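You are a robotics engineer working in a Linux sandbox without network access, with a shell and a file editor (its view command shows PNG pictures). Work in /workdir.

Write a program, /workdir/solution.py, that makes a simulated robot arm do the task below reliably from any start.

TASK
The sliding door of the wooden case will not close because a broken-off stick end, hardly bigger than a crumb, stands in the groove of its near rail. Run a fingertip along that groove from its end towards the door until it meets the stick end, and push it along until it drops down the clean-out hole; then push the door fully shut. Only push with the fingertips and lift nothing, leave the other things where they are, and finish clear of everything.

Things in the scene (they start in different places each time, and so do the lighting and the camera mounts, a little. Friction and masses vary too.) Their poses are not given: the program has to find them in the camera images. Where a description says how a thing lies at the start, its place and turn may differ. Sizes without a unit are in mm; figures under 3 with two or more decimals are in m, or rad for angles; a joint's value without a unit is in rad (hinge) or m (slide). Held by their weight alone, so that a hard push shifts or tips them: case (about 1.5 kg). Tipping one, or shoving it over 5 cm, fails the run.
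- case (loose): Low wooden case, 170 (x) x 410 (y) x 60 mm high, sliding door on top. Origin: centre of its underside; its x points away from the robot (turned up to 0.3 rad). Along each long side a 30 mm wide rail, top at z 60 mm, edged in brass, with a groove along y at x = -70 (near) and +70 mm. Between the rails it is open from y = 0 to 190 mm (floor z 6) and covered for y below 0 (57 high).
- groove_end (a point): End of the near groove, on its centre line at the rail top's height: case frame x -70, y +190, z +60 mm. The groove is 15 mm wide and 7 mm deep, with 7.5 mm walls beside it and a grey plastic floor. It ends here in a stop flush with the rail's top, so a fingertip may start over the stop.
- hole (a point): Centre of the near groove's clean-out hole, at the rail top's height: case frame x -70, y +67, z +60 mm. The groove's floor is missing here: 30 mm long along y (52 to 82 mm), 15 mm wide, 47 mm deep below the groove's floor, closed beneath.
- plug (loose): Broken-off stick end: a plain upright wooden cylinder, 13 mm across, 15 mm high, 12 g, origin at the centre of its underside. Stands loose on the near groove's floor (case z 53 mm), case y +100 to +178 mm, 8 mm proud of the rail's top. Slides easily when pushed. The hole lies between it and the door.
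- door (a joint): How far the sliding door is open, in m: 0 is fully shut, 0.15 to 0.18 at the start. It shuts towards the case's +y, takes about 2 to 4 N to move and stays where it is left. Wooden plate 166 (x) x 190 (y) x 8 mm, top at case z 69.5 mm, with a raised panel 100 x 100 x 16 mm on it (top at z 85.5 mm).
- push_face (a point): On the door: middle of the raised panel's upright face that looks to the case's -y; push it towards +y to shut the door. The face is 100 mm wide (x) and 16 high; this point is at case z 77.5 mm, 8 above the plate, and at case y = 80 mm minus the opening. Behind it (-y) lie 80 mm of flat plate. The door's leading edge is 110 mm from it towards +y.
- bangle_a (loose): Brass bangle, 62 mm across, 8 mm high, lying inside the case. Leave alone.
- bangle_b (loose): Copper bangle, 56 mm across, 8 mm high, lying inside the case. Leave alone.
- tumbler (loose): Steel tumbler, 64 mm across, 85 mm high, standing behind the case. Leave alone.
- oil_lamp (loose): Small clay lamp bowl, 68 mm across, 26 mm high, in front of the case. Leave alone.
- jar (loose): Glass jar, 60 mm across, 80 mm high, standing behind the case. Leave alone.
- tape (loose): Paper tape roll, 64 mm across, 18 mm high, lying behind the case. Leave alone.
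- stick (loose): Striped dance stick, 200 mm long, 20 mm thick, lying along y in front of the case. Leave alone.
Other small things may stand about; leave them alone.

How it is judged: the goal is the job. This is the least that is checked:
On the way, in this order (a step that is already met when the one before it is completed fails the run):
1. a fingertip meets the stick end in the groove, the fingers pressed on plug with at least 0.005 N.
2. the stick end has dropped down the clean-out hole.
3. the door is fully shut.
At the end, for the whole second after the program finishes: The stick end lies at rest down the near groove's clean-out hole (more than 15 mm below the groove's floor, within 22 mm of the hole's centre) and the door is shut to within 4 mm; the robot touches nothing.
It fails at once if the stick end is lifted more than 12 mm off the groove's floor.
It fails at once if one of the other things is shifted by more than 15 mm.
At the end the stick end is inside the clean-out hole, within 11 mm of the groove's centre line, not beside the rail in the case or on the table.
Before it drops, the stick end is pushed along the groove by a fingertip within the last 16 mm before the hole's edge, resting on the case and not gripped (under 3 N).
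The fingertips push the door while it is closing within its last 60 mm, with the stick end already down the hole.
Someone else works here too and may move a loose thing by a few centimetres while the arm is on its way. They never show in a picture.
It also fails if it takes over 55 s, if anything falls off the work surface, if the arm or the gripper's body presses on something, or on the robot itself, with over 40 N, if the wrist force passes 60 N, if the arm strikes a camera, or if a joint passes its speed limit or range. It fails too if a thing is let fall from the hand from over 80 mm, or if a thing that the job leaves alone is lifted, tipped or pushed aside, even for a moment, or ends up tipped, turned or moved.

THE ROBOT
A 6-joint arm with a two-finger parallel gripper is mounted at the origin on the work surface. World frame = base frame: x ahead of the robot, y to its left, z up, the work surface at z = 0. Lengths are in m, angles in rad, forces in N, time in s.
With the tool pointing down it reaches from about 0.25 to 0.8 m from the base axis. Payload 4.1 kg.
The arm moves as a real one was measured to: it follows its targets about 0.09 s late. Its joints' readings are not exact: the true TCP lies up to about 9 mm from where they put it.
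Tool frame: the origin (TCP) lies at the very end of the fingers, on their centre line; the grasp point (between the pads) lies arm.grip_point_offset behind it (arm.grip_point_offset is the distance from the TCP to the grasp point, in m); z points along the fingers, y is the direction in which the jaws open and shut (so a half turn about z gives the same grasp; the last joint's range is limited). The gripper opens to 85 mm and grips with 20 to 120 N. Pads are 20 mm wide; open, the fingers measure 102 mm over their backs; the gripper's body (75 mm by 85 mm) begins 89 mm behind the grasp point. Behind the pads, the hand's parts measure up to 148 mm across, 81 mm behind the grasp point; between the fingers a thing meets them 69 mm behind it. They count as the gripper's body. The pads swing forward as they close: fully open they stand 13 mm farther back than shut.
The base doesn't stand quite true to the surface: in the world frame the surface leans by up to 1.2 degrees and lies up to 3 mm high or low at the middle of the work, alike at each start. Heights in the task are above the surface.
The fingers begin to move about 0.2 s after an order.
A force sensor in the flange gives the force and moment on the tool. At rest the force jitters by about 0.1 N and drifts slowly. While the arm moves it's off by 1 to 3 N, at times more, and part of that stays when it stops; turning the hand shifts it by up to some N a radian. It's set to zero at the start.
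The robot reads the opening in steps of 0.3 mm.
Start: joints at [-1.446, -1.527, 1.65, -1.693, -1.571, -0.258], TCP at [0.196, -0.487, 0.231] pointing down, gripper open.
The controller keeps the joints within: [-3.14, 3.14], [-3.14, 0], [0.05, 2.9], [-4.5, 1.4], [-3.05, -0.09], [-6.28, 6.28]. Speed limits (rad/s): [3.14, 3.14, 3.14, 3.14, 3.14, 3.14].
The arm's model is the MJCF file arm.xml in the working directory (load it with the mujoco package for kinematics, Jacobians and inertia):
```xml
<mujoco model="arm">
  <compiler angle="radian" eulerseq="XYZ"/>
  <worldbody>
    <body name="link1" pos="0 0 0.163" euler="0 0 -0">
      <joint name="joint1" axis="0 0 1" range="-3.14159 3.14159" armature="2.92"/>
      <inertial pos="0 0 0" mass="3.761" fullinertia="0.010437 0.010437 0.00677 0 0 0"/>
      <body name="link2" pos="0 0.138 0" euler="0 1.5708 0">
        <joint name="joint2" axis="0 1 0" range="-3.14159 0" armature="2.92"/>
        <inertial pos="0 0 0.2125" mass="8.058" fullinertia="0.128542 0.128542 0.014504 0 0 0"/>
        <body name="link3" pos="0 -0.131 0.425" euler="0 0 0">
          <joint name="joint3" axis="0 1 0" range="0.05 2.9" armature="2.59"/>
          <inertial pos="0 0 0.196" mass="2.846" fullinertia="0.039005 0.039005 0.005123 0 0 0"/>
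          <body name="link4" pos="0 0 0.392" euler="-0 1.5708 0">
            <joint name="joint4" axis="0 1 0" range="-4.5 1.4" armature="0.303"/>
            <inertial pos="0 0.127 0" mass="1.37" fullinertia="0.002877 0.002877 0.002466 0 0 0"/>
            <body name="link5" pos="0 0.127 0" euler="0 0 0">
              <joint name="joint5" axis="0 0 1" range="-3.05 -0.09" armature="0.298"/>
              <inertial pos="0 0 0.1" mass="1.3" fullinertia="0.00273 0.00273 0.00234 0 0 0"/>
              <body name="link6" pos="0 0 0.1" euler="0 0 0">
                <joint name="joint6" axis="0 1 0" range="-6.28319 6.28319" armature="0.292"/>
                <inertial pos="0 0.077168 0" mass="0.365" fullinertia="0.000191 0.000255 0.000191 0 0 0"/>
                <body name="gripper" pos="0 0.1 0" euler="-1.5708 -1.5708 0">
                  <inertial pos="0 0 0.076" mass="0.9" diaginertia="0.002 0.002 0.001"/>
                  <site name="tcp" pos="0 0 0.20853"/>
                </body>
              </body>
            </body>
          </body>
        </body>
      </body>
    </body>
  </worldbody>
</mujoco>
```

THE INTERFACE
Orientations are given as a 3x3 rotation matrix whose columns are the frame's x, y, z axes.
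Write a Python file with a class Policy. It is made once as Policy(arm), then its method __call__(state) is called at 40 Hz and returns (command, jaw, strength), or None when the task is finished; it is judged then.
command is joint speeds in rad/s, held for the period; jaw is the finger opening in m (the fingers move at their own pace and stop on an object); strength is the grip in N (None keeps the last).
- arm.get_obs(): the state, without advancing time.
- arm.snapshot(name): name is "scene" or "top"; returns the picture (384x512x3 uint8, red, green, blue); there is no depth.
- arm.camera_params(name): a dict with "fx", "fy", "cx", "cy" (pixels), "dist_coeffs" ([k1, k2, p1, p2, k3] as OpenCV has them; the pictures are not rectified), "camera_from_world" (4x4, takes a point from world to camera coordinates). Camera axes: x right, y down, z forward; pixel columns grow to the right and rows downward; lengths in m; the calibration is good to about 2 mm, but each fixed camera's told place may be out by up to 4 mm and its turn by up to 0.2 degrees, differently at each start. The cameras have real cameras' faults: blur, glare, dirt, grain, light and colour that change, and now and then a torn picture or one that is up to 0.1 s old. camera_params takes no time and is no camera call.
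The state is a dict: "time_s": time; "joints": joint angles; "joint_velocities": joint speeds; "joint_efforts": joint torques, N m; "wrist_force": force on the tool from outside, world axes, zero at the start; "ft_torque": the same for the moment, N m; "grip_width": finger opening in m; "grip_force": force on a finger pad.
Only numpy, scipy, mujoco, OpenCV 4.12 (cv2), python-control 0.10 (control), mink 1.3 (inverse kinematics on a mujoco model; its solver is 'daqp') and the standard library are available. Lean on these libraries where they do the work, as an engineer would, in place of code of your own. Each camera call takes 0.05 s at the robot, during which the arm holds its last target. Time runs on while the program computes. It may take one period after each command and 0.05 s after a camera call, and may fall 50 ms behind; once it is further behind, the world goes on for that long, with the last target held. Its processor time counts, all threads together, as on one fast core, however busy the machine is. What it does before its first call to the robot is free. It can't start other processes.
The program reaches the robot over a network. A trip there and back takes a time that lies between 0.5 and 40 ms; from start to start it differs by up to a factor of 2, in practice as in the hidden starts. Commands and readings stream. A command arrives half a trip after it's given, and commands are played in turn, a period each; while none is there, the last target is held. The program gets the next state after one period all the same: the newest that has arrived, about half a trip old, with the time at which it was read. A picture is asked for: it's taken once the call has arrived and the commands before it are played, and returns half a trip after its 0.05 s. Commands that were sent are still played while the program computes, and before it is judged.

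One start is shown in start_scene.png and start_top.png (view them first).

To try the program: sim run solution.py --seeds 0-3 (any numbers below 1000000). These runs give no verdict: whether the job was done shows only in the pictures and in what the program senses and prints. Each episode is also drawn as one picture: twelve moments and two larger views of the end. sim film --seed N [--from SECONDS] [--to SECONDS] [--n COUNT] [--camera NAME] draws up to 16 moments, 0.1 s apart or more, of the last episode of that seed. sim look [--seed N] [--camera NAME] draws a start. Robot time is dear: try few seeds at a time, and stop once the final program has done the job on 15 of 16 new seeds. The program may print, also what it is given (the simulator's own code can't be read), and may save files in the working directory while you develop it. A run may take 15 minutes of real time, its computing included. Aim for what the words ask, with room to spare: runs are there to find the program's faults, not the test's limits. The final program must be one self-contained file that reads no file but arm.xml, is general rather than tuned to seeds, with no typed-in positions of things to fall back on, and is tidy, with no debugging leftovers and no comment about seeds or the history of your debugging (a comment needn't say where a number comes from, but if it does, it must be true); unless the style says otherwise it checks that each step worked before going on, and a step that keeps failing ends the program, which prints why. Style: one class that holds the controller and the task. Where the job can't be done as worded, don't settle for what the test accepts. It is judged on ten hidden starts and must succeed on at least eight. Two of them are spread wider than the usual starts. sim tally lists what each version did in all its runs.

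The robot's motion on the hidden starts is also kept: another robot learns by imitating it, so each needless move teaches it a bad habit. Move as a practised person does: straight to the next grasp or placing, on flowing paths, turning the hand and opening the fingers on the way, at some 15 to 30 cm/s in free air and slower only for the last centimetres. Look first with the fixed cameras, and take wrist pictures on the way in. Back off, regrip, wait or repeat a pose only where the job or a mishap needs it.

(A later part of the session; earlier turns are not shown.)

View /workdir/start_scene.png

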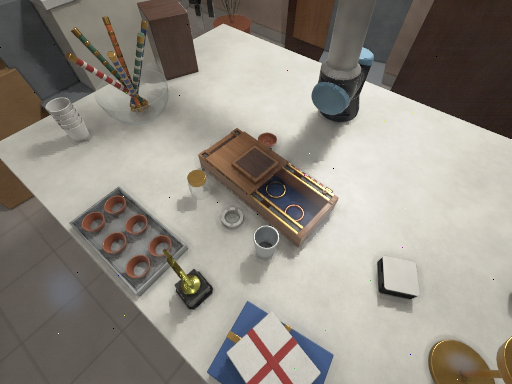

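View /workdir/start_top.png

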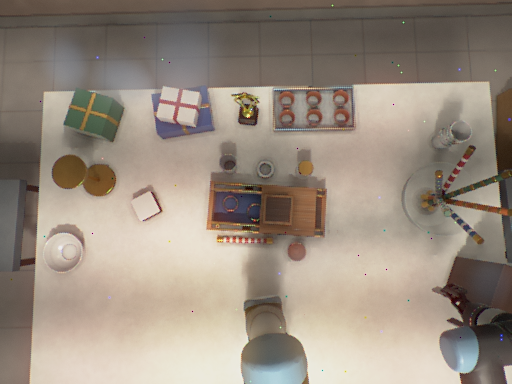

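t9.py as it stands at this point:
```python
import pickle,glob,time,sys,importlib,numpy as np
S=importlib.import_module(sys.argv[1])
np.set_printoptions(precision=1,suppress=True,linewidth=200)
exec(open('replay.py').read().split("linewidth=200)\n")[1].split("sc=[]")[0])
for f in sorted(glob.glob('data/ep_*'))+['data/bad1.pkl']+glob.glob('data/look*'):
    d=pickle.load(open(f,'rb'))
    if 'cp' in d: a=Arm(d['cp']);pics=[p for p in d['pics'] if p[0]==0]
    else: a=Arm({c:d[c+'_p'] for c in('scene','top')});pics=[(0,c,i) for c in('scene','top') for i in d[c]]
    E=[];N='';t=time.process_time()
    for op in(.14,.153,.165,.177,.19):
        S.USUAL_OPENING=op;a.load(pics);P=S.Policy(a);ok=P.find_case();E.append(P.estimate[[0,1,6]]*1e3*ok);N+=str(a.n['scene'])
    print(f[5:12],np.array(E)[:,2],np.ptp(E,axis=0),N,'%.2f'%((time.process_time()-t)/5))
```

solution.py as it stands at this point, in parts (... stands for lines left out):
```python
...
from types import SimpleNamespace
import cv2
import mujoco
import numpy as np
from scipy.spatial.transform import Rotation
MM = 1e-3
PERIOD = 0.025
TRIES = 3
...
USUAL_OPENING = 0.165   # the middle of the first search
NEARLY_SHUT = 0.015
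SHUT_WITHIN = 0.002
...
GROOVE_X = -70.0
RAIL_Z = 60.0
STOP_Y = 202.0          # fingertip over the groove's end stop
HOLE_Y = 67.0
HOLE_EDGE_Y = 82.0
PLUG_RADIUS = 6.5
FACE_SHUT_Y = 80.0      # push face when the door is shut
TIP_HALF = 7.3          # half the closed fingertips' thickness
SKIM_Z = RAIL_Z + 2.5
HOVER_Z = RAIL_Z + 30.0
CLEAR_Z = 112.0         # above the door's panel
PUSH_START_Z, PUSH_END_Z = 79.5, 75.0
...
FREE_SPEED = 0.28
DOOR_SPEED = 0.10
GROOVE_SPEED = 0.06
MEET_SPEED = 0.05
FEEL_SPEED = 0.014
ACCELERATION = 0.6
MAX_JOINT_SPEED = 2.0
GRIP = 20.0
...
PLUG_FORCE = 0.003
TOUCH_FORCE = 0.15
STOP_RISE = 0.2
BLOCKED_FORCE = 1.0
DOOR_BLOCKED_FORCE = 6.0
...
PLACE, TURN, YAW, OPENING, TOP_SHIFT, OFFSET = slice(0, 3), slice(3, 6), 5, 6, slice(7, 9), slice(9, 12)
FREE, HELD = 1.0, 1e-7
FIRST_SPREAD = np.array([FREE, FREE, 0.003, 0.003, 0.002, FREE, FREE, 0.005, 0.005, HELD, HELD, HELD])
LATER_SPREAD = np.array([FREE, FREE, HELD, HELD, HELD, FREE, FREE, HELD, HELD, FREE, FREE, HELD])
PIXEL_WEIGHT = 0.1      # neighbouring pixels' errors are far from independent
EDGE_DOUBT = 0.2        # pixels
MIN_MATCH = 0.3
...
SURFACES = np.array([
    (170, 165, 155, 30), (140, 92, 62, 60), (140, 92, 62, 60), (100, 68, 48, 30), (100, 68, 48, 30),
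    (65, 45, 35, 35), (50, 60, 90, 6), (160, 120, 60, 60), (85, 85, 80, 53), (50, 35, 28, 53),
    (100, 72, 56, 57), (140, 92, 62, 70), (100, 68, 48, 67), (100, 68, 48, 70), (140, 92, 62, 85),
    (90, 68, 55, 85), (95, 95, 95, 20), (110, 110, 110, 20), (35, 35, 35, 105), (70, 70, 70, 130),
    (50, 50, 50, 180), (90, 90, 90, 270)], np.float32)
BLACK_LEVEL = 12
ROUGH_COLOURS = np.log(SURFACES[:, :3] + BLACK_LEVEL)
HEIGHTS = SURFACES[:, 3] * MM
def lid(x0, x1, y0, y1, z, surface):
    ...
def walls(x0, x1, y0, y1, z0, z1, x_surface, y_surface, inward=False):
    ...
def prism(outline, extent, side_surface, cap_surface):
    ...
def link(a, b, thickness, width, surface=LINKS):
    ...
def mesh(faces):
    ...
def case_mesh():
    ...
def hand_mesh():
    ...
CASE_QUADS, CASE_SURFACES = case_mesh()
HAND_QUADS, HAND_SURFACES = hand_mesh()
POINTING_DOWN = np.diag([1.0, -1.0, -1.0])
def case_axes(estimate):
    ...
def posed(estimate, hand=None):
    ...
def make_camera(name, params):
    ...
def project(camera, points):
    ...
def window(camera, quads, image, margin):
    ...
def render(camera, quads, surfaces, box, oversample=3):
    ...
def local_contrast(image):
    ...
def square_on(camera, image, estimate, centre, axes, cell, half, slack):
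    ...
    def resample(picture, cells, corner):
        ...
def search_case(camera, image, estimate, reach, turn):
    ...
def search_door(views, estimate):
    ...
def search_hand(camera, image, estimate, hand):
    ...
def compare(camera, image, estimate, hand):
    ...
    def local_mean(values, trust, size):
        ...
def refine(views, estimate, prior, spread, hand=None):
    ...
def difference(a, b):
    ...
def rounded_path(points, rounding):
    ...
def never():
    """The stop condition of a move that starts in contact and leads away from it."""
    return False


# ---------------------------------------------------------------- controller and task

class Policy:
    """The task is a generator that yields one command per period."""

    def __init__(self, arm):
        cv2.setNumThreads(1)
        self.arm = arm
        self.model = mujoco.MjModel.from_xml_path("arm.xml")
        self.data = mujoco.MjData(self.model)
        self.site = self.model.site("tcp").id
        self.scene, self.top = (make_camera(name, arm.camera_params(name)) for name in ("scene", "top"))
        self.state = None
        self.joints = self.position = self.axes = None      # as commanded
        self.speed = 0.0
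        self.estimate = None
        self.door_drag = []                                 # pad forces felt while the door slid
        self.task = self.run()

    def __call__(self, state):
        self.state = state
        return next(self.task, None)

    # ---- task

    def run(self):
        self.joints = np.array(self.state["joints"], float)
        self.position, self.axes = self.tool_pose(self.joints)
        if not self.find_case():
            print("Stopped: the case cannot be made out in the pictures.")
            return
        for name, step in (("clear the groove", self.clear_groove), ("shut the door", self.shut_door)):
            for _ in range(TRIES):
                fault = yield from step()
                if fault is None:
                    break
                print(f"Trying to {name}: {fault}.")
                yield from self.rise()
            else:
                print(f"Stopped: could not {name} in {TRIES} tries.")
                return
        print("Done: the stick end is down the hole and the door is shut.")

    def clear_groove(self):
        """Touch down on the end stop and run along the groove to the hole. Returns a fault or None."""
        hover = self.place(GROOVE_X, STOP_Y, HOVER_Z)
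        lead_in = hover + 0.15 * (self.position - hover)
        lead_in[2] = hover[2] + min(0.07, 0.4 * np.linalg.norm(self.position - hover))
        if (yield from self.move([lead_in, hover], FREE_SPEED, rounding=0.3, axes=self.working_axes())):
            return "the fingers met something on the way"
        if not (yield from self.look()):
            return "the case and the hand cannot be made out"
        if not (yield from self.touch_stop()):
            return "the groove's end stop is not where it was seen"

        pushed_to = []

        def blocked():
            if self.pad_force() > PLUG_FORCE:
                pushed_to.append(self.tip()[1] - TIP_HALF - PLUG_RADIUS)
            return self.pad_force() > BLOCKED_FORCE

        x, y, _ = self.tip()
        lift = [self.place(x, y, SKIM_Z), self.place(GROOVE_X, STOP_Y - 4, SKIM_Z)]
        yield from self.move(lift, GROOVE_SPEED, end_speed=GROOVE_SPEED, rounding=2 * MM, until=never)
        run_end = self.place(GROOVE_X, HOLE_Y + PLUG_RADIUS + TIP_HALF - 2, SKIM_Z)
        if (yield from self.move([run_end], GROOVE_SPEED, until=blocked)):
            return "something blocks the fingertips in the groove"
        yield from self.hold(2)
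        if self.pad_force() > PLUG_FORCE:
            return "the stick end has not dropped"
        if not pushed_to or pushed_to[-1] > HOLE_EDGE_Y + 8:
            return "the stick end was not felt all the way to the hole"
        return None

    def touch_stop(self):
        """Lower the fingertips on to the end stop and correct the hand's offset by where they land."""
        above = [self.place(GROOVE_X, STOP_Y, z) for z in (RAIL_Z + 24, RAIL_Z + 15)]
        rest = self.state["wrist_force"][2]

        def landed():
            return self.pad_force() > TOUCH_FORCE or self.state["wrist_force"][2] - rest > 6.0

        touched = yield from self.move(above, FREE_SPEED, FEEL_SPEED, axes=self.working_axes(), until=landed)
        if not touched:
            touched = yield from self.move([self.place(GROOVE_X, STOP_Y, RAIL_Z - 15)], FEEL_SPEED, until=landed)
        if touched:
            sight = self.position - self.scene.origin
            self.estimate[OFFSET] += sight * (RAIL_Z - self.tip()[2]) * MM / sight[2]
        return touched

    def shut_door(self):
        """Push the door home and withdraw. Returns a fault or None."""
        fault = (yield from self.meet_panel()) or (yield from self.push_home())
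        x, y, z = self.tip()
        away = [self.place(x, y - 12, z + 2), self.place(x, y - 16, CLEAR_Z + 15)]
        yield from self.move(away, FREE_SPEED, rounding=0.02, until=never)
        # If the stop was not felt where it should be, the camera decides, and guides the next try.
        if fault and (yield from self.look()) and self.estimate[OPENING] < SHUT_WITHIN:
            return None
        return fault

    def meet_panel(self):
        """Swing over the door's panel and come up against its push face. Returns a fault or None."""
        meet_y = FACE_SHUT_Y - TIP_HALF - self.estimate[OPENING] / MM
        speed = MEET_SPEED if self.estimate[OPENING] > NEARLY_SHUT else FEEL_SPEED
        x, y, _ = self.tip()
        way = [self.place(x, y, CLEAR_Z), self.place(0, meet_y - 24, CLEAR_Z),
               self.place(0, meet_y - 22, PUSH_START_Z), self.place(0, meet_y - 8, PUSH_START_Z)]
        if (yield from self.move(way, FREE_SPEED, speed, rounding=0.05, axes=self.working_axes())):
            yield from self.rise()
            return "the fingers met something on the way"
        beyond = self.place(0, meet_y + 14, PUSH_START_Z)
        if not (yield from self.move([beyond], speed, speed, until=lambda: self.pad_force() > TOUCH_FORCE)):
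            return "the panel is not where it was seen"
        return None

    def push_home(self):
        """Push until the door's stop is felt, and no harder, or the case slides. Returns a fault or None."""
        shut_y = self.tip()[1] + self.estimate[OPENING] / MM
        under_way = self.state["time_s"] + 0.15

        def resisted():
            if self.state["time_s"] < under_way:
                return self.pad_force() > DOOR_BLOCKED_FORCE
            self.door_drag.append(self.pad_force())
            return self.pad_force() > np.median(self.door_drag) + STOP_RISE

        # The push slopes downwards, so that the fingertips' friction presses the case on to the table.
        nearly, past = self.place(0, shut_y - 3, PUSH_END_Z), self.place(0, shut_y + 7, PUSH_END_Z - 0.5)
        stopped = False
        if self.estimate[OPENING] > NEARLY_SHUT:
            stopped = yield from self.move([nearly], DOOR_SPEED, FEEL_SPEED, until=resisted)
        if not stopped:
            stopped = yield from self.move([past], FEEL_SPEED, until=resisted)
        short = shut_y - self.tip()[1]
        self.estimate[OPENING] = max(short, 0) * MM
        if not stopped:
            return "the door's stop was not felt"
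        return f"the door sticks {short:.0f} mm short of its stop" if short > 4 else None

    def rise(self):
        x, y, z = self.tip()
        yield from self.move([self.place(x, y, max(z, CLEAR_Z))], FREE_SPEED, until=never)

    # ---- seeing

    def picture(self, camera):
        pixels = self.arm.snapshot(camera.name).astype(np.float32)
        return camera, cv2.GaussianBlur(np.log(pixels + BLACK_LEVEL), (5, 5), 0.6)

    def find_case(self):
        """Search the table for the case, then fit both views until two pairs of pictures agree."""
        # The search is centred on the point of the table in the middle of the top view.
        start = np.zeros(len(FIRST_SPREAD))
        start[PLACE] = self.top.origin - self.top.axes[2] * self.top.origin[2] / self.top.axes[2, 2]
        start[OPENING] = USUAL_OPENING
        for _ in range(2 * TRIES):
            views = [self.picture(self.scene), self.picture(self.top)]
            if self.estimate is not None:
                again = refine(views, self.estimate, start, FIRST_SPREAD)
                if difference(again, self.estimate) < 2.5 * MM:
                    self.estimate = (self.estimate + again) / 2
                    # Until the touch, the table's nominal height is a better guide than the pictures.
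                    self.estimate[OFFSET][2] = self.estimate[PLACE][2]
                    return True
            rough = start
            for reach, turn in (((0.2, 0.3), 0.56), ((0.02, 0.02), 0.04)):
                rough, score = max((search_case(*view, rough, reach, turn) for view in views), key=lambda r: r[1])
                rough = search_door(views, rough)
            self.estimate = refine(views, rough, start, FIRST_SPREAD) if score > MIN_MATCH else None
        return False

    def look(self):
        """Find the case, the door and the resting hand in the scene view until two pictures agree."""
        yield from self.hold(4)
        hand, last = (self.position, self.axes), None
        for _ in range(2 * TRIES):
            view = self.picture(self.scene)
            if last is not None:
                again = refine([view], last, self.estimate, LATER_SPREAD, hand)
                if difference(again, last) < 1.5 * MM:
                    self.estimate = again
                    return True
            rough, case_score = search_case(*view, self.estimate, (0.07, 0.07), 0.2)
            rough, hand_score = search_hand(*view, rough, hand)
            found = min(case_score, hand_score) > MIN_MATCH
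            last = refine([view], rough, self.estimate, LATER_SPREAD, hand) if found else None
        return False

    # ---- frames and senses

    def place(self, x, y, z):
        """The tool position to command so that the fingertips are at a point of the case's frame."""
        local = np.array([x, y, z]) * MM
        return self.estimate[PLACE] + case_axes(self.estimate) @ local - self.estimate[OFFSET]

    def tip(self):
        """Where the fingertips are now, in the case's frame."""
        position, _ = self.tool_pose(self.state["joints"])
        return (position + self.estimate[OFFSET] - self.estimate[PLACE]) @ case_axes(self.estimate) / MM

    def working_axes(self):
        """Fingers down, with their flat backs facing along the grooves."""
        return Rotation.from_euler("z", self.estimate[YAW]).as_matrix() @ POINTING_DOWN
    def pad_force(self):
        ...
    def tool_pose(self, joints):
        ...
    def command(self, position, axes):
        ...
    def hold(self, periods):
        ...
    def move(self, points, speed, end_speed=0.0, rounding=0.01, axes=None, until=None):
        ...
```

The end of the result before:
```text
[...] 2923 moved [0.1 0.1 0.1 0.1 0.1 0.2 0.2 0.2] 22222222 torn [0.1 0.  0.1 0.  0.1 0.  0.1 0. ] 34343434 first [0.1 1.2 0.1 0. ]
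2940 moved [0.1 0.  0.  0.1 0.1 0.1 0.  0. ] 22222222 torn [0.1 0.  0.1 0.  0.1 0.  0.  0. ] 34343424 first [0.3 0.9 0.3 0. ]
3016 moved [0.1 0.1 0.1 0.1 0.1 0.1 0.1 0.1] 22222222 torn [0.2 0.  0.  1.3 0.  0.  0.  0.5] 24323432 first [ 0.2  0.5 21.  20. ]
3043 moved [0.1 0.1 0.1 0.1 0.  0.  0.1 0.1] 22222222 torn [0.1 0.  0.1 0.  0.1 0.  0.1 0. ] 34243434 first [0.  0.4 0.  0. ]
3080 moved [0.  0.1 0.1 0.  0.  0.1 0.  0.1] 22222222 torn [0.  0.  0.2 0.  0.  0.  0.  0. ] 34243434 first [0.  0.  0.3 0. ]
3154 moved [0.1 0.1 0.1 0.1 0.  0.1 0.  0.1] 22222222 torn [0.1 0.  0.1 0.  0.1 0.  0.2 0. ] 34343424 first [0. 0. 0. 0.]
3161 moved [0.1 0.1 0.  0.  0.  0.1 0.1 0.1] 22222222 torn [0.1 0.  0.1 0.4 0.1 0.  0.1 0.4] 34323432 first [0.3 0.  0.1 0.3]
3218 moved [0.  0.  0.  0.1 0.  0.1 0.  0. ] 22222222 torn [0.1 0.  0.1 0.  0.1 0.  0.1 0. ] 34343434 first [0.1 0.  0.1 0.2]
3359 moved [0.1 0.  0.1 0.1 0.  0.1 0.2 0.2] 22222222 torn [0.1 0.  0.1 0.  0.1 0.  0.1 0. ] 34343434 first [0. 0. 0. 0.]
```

```bash
cd /workdir; python - <<'E'
s=open('solution.py').read()
a=s.index("    def find_case");b=s.index("    # ---- frames and senses")
s=s[:a]+'''    def find_case(self):
        """Search the whole table for the case and its door, in both views."""
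        # The search is centred on the point of the table in the middle of the top view.
        start = np.zeros(len(FIRST_SPREAD))
        start[PLACE] = self.top.origin - self.top.axes[2] * self.top.origin[2] / self.top.axes[2, 2]
        start[OPENING] = USUAL_OPENING

        def measure():
            views, rough = [self.picture(self.scene), self.picture(self.top)], start
            for reach, turn in (((0.2, 0.3), 0.56), ((0.02, 0.02), 0.04)):
                rough, score = max((search_case(*view, rough, reach, turn) for view in views), key=lambda r: r[1])
                rough = search_door(views, rough)
            return refine(views, rough, start, FIRST_SPREAD) if score > MIN_MATCH else None

        if not self.confirm(measure, 3 * MM):
            return False
        # Until the touch, the table's nominal height is a better guide than the pictures.
        self.estimate[OFFSET][2] = self.estimate[PLACE][2]
        return True

    def look(self):
        """Find the case afresh, since it may have been moved, together with the resting hand."""
        yield from self.hold(4)
        hand = self.position, self.axes

        def measure():
            view = self.picture(self.scene)
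            rough, case_score = search_case(*view, self.estimate, (0.07, 0.07), 0.2)
            rough, hand_score = search_hand(*view, rough, hand)
            if min(case_score, hand_score) < MIN_MATCH:
                return None
            return refine([view], rough, self.estimate, LATER_SPREAD, hand)

        return self.confirm(measure, 2 * MM)

    def confirm(self, measure, tolerance):
        """Adopt the first estimate that an earlier one bears out, which weeds out torn and stale pictures."""
        earlier = []
        for _ in range(2 * TRIES):
            estimate = measure()
            if estimate is None:
                continue
            if any(difference(estimate, other) < tolerance for other in earlier):
                self.estimate = estimate
                return True
            earlier.append(estimate)
        return False

'''+s[b:]
open('solution.py','w').write(s)
E
export OMP_NUM_THREADS=1; python stress.py; python replay.py solution | cut -c 1-190; python t9.py solution | awk '{print $(NF-1)}' | sort | uniq -c; python -m pyflakes solution.py
```

```text
2504 moved [0.  0.1 0.  0.  0.1 0.1 0.1 0. ] 22222222 torn [0.1 0.1 0.1 0.1 0.1 0.1 0.1 0.1] 33333333 first [0.  0.2 0.2 0.2]
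2537 moved [0.  0.1 0.1 0.1 0.1 0.1 0.2 0.1] 22222222 torn [0.2 1.1 0.2 1.1 0.  0.2 0.2 0.2] 32322333 first [0.  0.  0.  0.2]
2557 moved [0.3 0.2 0.3 0.2 0.2 0.1 0.4 0.3] 22222222 torn [0.3 0.3 0.3 0.3 0.3 0.5 0.3 0.3] 33333233 first [0.2 0.2 0.2 0.2]
2698 moved [0.2 0.2 0.2 0.1 0.2 0.3 0.1 0.2] 22222222 torn [0.1 0.1 0.1 0.6 0.1 0.1 0.1 1.1] 33323332 first [0.  0.2 0.2 0.6]
2815 moved [0.  0.1 0.1 0.1 0.1 0.1 0.1 0.1] 22222222 torn [0.1 0.1 0.1 0.1 0.1 2.3 0.1 0.1] 33333233 first [0. 0. 0. 0.]
2923 moved [0.  0.2 0.  0.2 0.1 0.3 0.2 0.2] 22222222 torn [0. 0. 0. 0. 0. 0. 0. 0.] 33333333 first [0.5 2.6 0.5 0.5]
2940 moved [0.1 0.  0.1 0.2 0.1 0.1 0.1 0.1] 22222222 torn [0.3 0.3 0.3 0.3 0.3 0.3 0.  0.3] 33333323 first [0.8 2.5 0.8 0.8]
3016 moved [0.2 0.2 0.3 0.2 0.3 0.1 0.2 0.2] 22222222 torn [0.  0.1 0.1 1.4 0.1 0.1 0.1 0.5] 23323332 first [0.2 1.5 0.2 0.2]
3043 moved [0.1 0.1 0.2 0.1 0.1 0.1 0.1 0. ] 22222222 torn [0.2 0.2 0.  1.5 0.2 0.2 0.2 0.2] 33223333 first [0.2 0.8 0.2 0.2]
3080 moved [0.1 0.1 0.1 0.1 0.2 0.2 0.  0.1] 22222222 torn [0. 0. 0. 0. 0. 0. 0. 0.] 33233333 first [0. 0. 0. 0.]
3154 moved [0.1 0.1 0.1 0.1 0.1 0.3 0.1 0.1] 22222222 torn [0.1 0.1 0.1 0.1 0.1 0.1 0.  0.1] 33333323 first [0. 0. 0. 0.]
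3161 moved [0.1 0.1 0.1 0.1 0.1 0.2 0.2 0.2] 22222222 torn [0.3 0.3 0.3 0.3 0.3 0.3 0.3 0.5] 33333332 first [0.  0.1 0.  0.7]
3218 moved [0.1 0.1 0.1 0.  0.1 0.1 0.1 0.1] 22222222 torn [0.2 0.2 0.2 0.2 0.2 0.2 0.2 0.2] 33333333 first [0.2 0.2 0.2 0.6]
3359 moved [0.1 0.1 0.1 0.2 0.1 0.1 0.2 0.3] 22222222 torn [0.3 0.3 0.3 0.3 0.3 0.3 0.3 0.3] 33333333 first [0. 0. 0. 0.]
2504 True z  4.9 tilt[ 0.7 -1.2] op176.1 n2 0.46s | True d[0.  0.1 1.7 0.7] off[ 1.3 -0.6] n2 0.17s | True d[-0.1 -0.3 -8.9 -1. ] off[-5.4 -3.8] n2 0.29s [48 65 59 68 48 65]
2537 True z -1.4 tilt[-0.7  0.9] op175.7 n2 0.46s | True d[-0.   0.2 -0.1  0.2] off[ 3.5 -2.3] n2 0.20s | True d[ 0.3  0.1 -7.9 -0.3] off[-3.9 -3.7] n2 0.12s [66 62 67 67 66 62]
2557 True z  1.2 tilt[-6.2 -0.9] op176.7 n2 0.54s | True d[ 0.2  0.5 -1.2  0. ] off[ 1.3 -3.6] n2 0.17s | True d[ 0.2  0.2 -4.4 -0.3] off[-7.3 -3.4] n2 0.15s [68 57 70 61 68 59]
2698 True z  0.8 tilt[-4.7  1.1] op171.5 n2 0.42s | True d[-0.2  0.2 -1.7 -0. ] off[ 3.9 -2.6] n2 0.11s | True d[ 0.5  0.3 -6.5 -0.2] off[-2.7 -3.5] n2 0.15s [66 66 68 67 66 68]
2815 True z -0.0 tilt[-1.9  2.2] op152.8 n2 0.44s | True d[ 0.  -0.2  0.7 -0.5] off[ 7.5 -3. ] n2 0.15s | True d[  0.5   0.2 -10.2   1.4] off[-1.  -3.2] n2 0.16s [58 63 62 67 58 63]
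2923 True z -0.9 tilt[-2.8  0.6] op179.3 n2 0.43s | True d[-0.3 -0.4 -2.2 -0.9] off[-0.7 -3.9] n2 0.14s | True d[ 0.5  0.1 -7.5 -0.1] off[-7.7 -6.2] n2 0.14s [59 59 64 69 59 59]
2940 True z  5.3 tilt[-1.3  0.8] op166.9 n2 0.65s | True d[-0.1 -0.1  0.3  0.2] off[-1.  -3.1] n2 0.17s | True d[ 0.3  0.3 -5.1 -0.7] off[-8.7 -6.9] n2 0.16s [61 53 65 53 63 53]
3016 True z  2.6 tilt[-4.2 -0.4] op172.6 n2 0.46s | True d[-0.  -0.1  0.9 -0.1] off[3.1 0. ] n2 0.13s | True d[-0.2 -0.1 -4.4 -0.5] off[-3.4 -3.2] n2 0.21s [64 58 64 60 64 58]
3043 True z  4.0 tilt[ 2.5 -2.8] op152.2 n2 0.59s | True d[-0.1 -0.3  1.3 -0. ] off[1.4 0.8] n2 0.21s | True d[ 0.2  0.5 -5.6 -1. ] off[-6.5 -2.7] n2 0.12s [58 59 65 63 58 60]
3080 True z  2.7 tilt[-1.9  5.1] op173.8 n2 0.48s | True d[-0.1  0.2 -0.9  0.4] off[ 1.9 -2.2] n2 0.17s | True d[-0.1  0.1 -0.2 -0.5] off[-6.  -2.6] n2 0.13s [67 62 70 67 67 62]
3154 True z  3.3 tilt[-1.  -0.6] op154.7 n2 0.41s | True d[ 0.  -0.  -2.4  0.2] off[4.5 1.5] n2 0.19s | True d[ 0.4  0.1 -5.8 -0.4] off[-2.1 -1.4] n2 0.17s [65 66 70 69 65 66]
3161 True z -1.7 tilt[-2.5  0. ] op158.0 n2 0.62s | True d[-0. -0. -0. -0.] off[ 0.2 -0.2] n2 0.18s | True d[ 0.4 -0.  -1.9 -0.5] off[-7.  -3.7] n2 0.17s [67 73 69 74 67 72]
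3218 True z  3.6 tilt[-1.7 -2.8] op150.6 n2 0.57s | True d[-0.1  0.2  1.9 -0. ] off[ 5.4 -5. ] n2 0.19s | True d[ 0.  -0.5 -7.2 -1.6] off[-1.7 -4.2] n2 0.20s [51 56 59 63 52 56]
3359 True z -2.6 tilt[ 0. -1.] op177.0 n2 0.56s | True d[-0.  -0.1  0.4 -0.1] off[ 3.6 -2.9] n2 0.14s | True d[ 0.3  0.4 -0.7 -1.3] off[-4.4 -2.9] n2 0.16s [65 65 68 73 65 66]
     27 22222
```

```bash
cd /workdir; sim run solution.py --seeds 2000-2007 | grep -v -e printed: -e drawn
```

```text
seed 2000: ran (13.93 s, 0.6 s of it while the program computed)
  peaks (forces smoothed over 0.04 s; joint_speed as a share of its limit): {'wrist_N': 8.14, 'joint_speed': 0.26}
    Done: the stick end is down the hole and the door is shut.
seed 2001: ran (12.81 s, 0.4 s of it while the program computed)
  peaks (forces smoothed over 0.04 s; joint_speed as a share of its limit): {'wrist_N': 10.15, 'joint_speed': 0.25}
    Done: the stick end is down the hole and the door is shut.
seed 2002: ran (13.82 s, 0.57 s of it while the program computed)
  peaks (forces smoothed over 0.04 s; joint_speed as a share of its limit): {'wrist_N': 8.61, 'joint_speed': 0.25}
    Done: the stick end is down the hole and the door is shut.
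seed 2003: ran (13.3 s, 0.52 s of it while the program computed)
  peaks (forces smoothed over 0.04 s; joint_speed as a share of its limit): {'wrist_N': 14.81, 'joint_speed': 0.29}
    Done: the stick end is down the hole and the door is shut.
seed 2004: ran (13.22 s, 0.57 s of it while the program computed)
  peaks (forces smoothed over 0.04 s; joint_speed as a share of its limit): {'wrist_N': 14.61, 'joint_speed': 0.26}
    Done: the stick end is down the hole and the door is shut.
seed 2005: ran (13.69 s, 0.51 s of it while the program computed)
  peaks (forces smoothed over 0.04 s; joint_speed as a share of its limit): {'wrist_N': 12.46, 'joint_speed': 0.26}
    Done: the stick end is down the hole and the door is shut.
seed 2006: ran (14.12 s, 0.8 s of it while the program computed)
  peaks (forces smoothed over 0.04 s; joint_speed as a share of its limit): {'wrist_N': 12.31, 'joint_speed': 0.27}
    Done: the stick end is down the hole and the door is shut.
seed 2007: ran (13.79 s, 0.56 s of it while the program computed)
  peaks (forces smoothed over 0.04 s; joint_speed as a share of its limit): {'wrist_N': 9.32, 'joint_speed': 0.28}
    Done: the stick end is down the hole and the door is shut.
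8 run
```

```bash
cd /workdir; sim run solution.py --seeds 2008-2015 | grep -v -e printed: -e drawn; sim tally; python - <<'E'
import cv2,glob,numpy as np
o=[]
for s in range(2000,2016):
    im=cv2.imread(glob.glob(f'pics/film_*_{s}.png')[0])
    a=cv2.resize(im[60:175,75:225],(240,184),interpolation=cv2.INTER_CUBIC);b=cv2.resize(im[795:1025,750:1050],(240,184),interpolation=cv2.INTER_AREA)
    o.append(np.hstack([a,b]))
cv2.imwrite('v.png',np.vstack([np.hstack(o[i:i+4]) for i in range(0,16,4)]))
o=[cv2.imread(glob.glob(f'pics/film_*_{s}.png')[0])[810:1020,760:1040] for s in range(2000,2016)]
cv2.imwrite('w.png',cv2.resize(np.vstack([np.hstack(o[i:i+4]) for i in range(0,16,4)]),None,fx=1.7,fy=1.7,interpolation=cv2.INTER_CUBIC))
E
```

View /workdir/v.png

View /workdir/w.png

```text
seed 2008: ran (13.28 s, 0.53 s of it while the program computed)
  peaks (forces smoothed over 0.04 s; joint_speed as a share of its limit): {'wrist_N': 10.6, 'joint_speed': 0.25}
    Done: the stick end is down the hole and the door is shut.
seed 2009: ran (14.11 s, 0.63 s of it while the program computed)
  peaks (forces smoothed over 0.04 s; joint_speed as a share of its limit): {'wrist_N': 8.31, 'joint_speed': 0.28}
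    Done: the stick end is down the hole and the door is shut.
seed 2010: ran (13.67 s, 0.64 s of it while the program computed)
  peaks (forces smoothed over 0.04 s; joint_speed as a share of its limit): {'wrist_N': 9.08, 'joint_speed': 0.26}
    Done: the stick end is down the hole and the door is shut.
seed 2011: ran (13.18 s, 0.45 s of it while the program computed)
  peaks (forces smoothed over 0.04 s; joint_speed as a share of its limit): {'wrist_N': 9.4, 'joint_speed': 0.25}
    Done: the stick end is down the hole and the door is shut.
seed 2012: ran (12.67 s, 0.49 s of it while the program computed)
  peaks (forces smoothed over 0.04 s; joint_speed as a share of its limit): {'wrist_N': 10.35, 'joint_speed': 0.23}
    Done: the stick end is down the hole and the door is shut.
seed 2013: ran (12.88 s, 0.42 s of it while the program computed)
  peaks (forces smoothed over 0.04 s; joint_speed as a share of its limit): {'wrist_N': 14.38, 'joint_speed': 0.23}
    Done: the stick end is down the hole and the door is shut.
seed 2014: ran (13.57 s, 0.58 s of it while the program computed)
  peaks (forces smoothed over 0.04 s; joint_speed as a share of its limit): {'wrist_N': 10.67, 'joint_speed': 0.25}
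    Done: the stick end is down the hole and the door is shut.
seed 2015: ran (13.07 s, 0.57 s of it while the program computed)
  peaks (forces smoothed over 0.04 s; joint_speed as a share of its limit): {'wrist_N': 15.03, 'joint_speed': 0.25}
    Done: the stick end is down the hole and the door is shut.
8 run
versions 1-1: 2 runs
version 2, probe.py: 10 runs, on seeds 2-11; peak wrist force 0 N, highest fall 0 mm, largest shift of a thing to be left alone 0 mm
version 3, explore.py: 1 runs, on seeds 0; peak wrist force 14 N, highest fall 21 mm, largest shift of a thing to be left alone 7 mm
version 4, calib.py: 1 runs, on seeds 6; peak wrist force 1 N, highest fall 0 mm, largest shift of a thing to be left alone 0 mm
version 5, calib.py: 1 runs, on seeds 6; peak wrist force 1 N, highest fall 0 mm, largest shift of a thing to be left alone 0 mm
version 6, dev.py: 4 runs, on seeds 0-3; peak wrist force 14 N, highest fall 22 mm, largest shift of a thing to be left alone 1 mm
version 7, devf.py: 1 runs, on seeds 11; peak wrist force 13 N, highest fall 17 mm, largest shift of a thing to be left alone 0 mm
version 8, dev.py: 4 runs, on seeds 4,7-9; peak wrist force 13 N, highest fall 17 mm, largest shift of a thing to be left alone 10 mm
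version 9, devf.py: 1 runs, on seeds 10; peak wrist force 12 N, highest fall 20 mm, largest shift of a thing to be left alone 0 mm
version 10, dev.py: 5 runs, on seeds 4-6,12-13; peak wrist force 12 N, highest fall 23 mm, largest shift of a thing to be left alone 1 mm
version 11, solution.py: 8 runs, on seeds 1000-1007; peak wrist force 16 N, highest fall 24 mm, largest shift of a thing to be left alone 1 mm
version 12, dev.py: 1 runs, on seeds 1001; peak wrist force 12 N, highest fall 24 mm, largest shift of a thing to be left alone 1 mm
version 13, solution.py as it stands: 16 runs, on seeds 2000-2015; peak wrist force 15 N, highest fall 23 mm, largest shift of a thing to be left alone 1 mm
```

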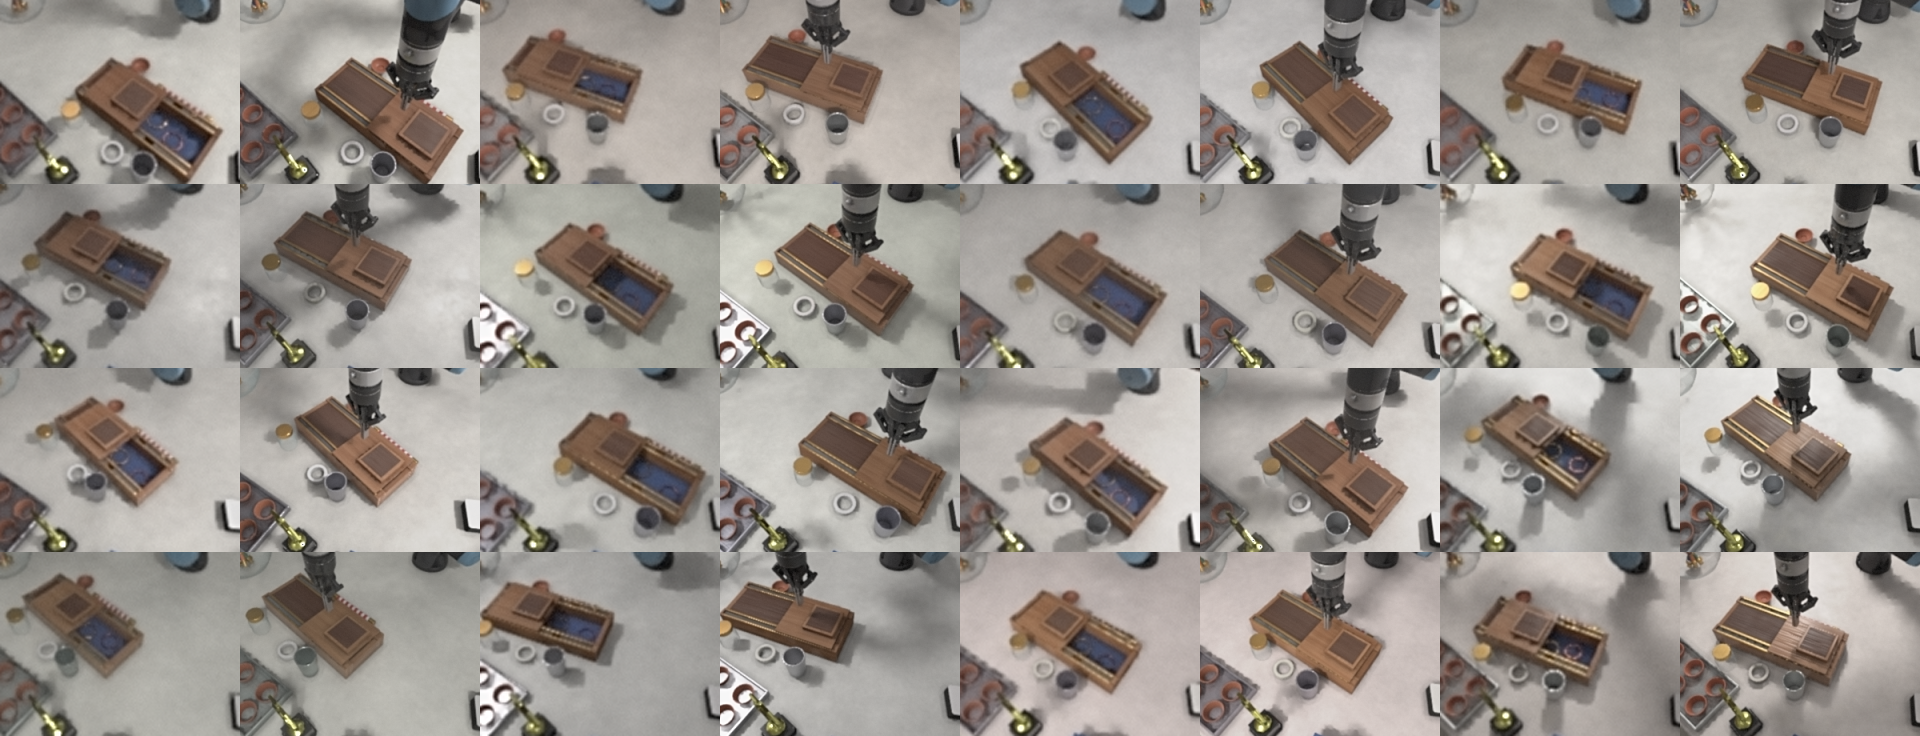

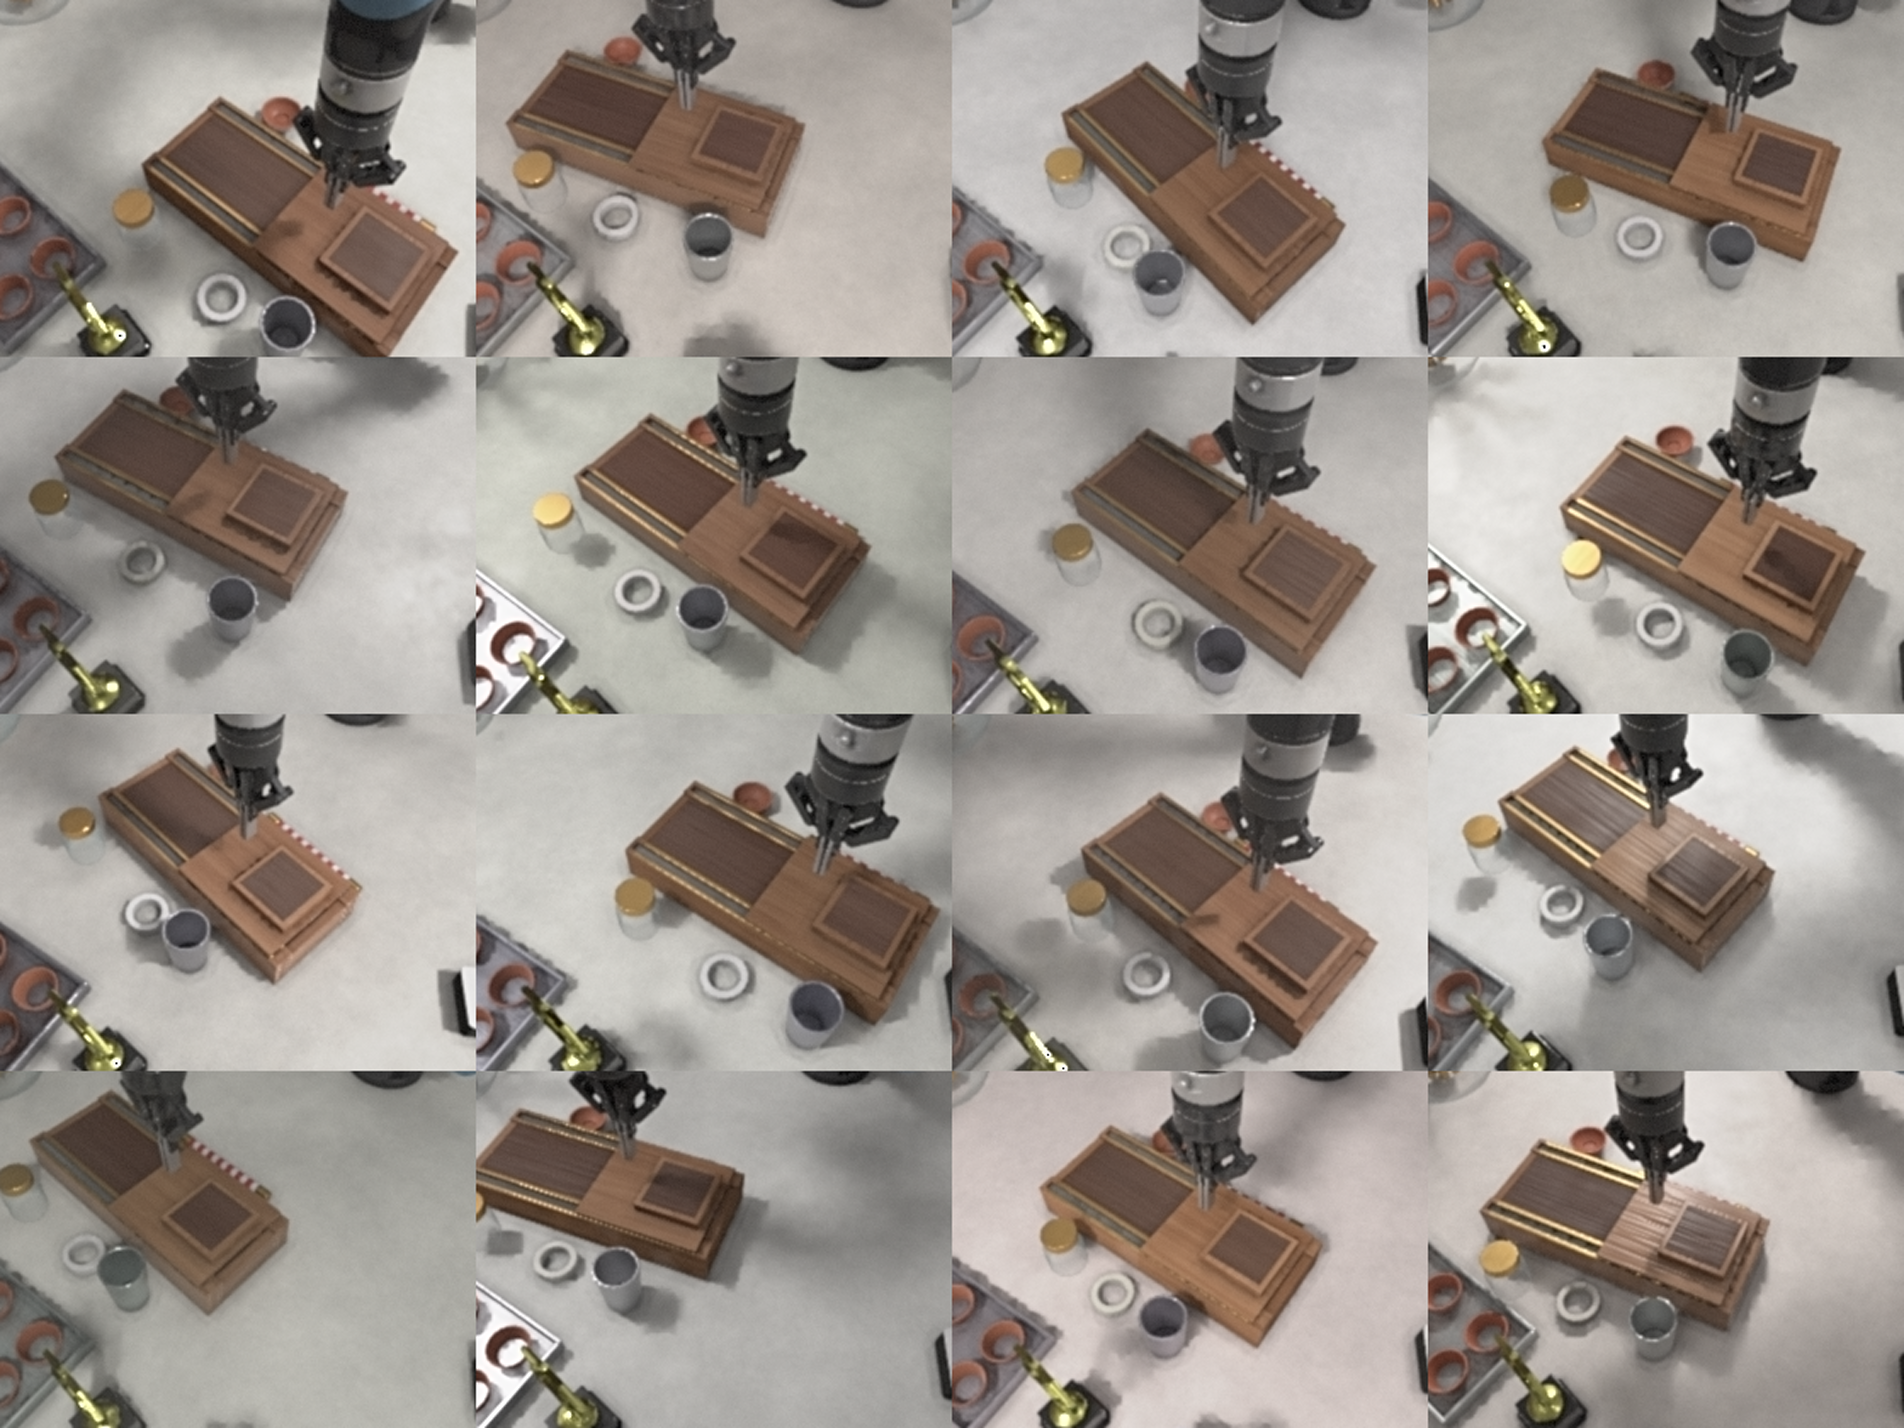

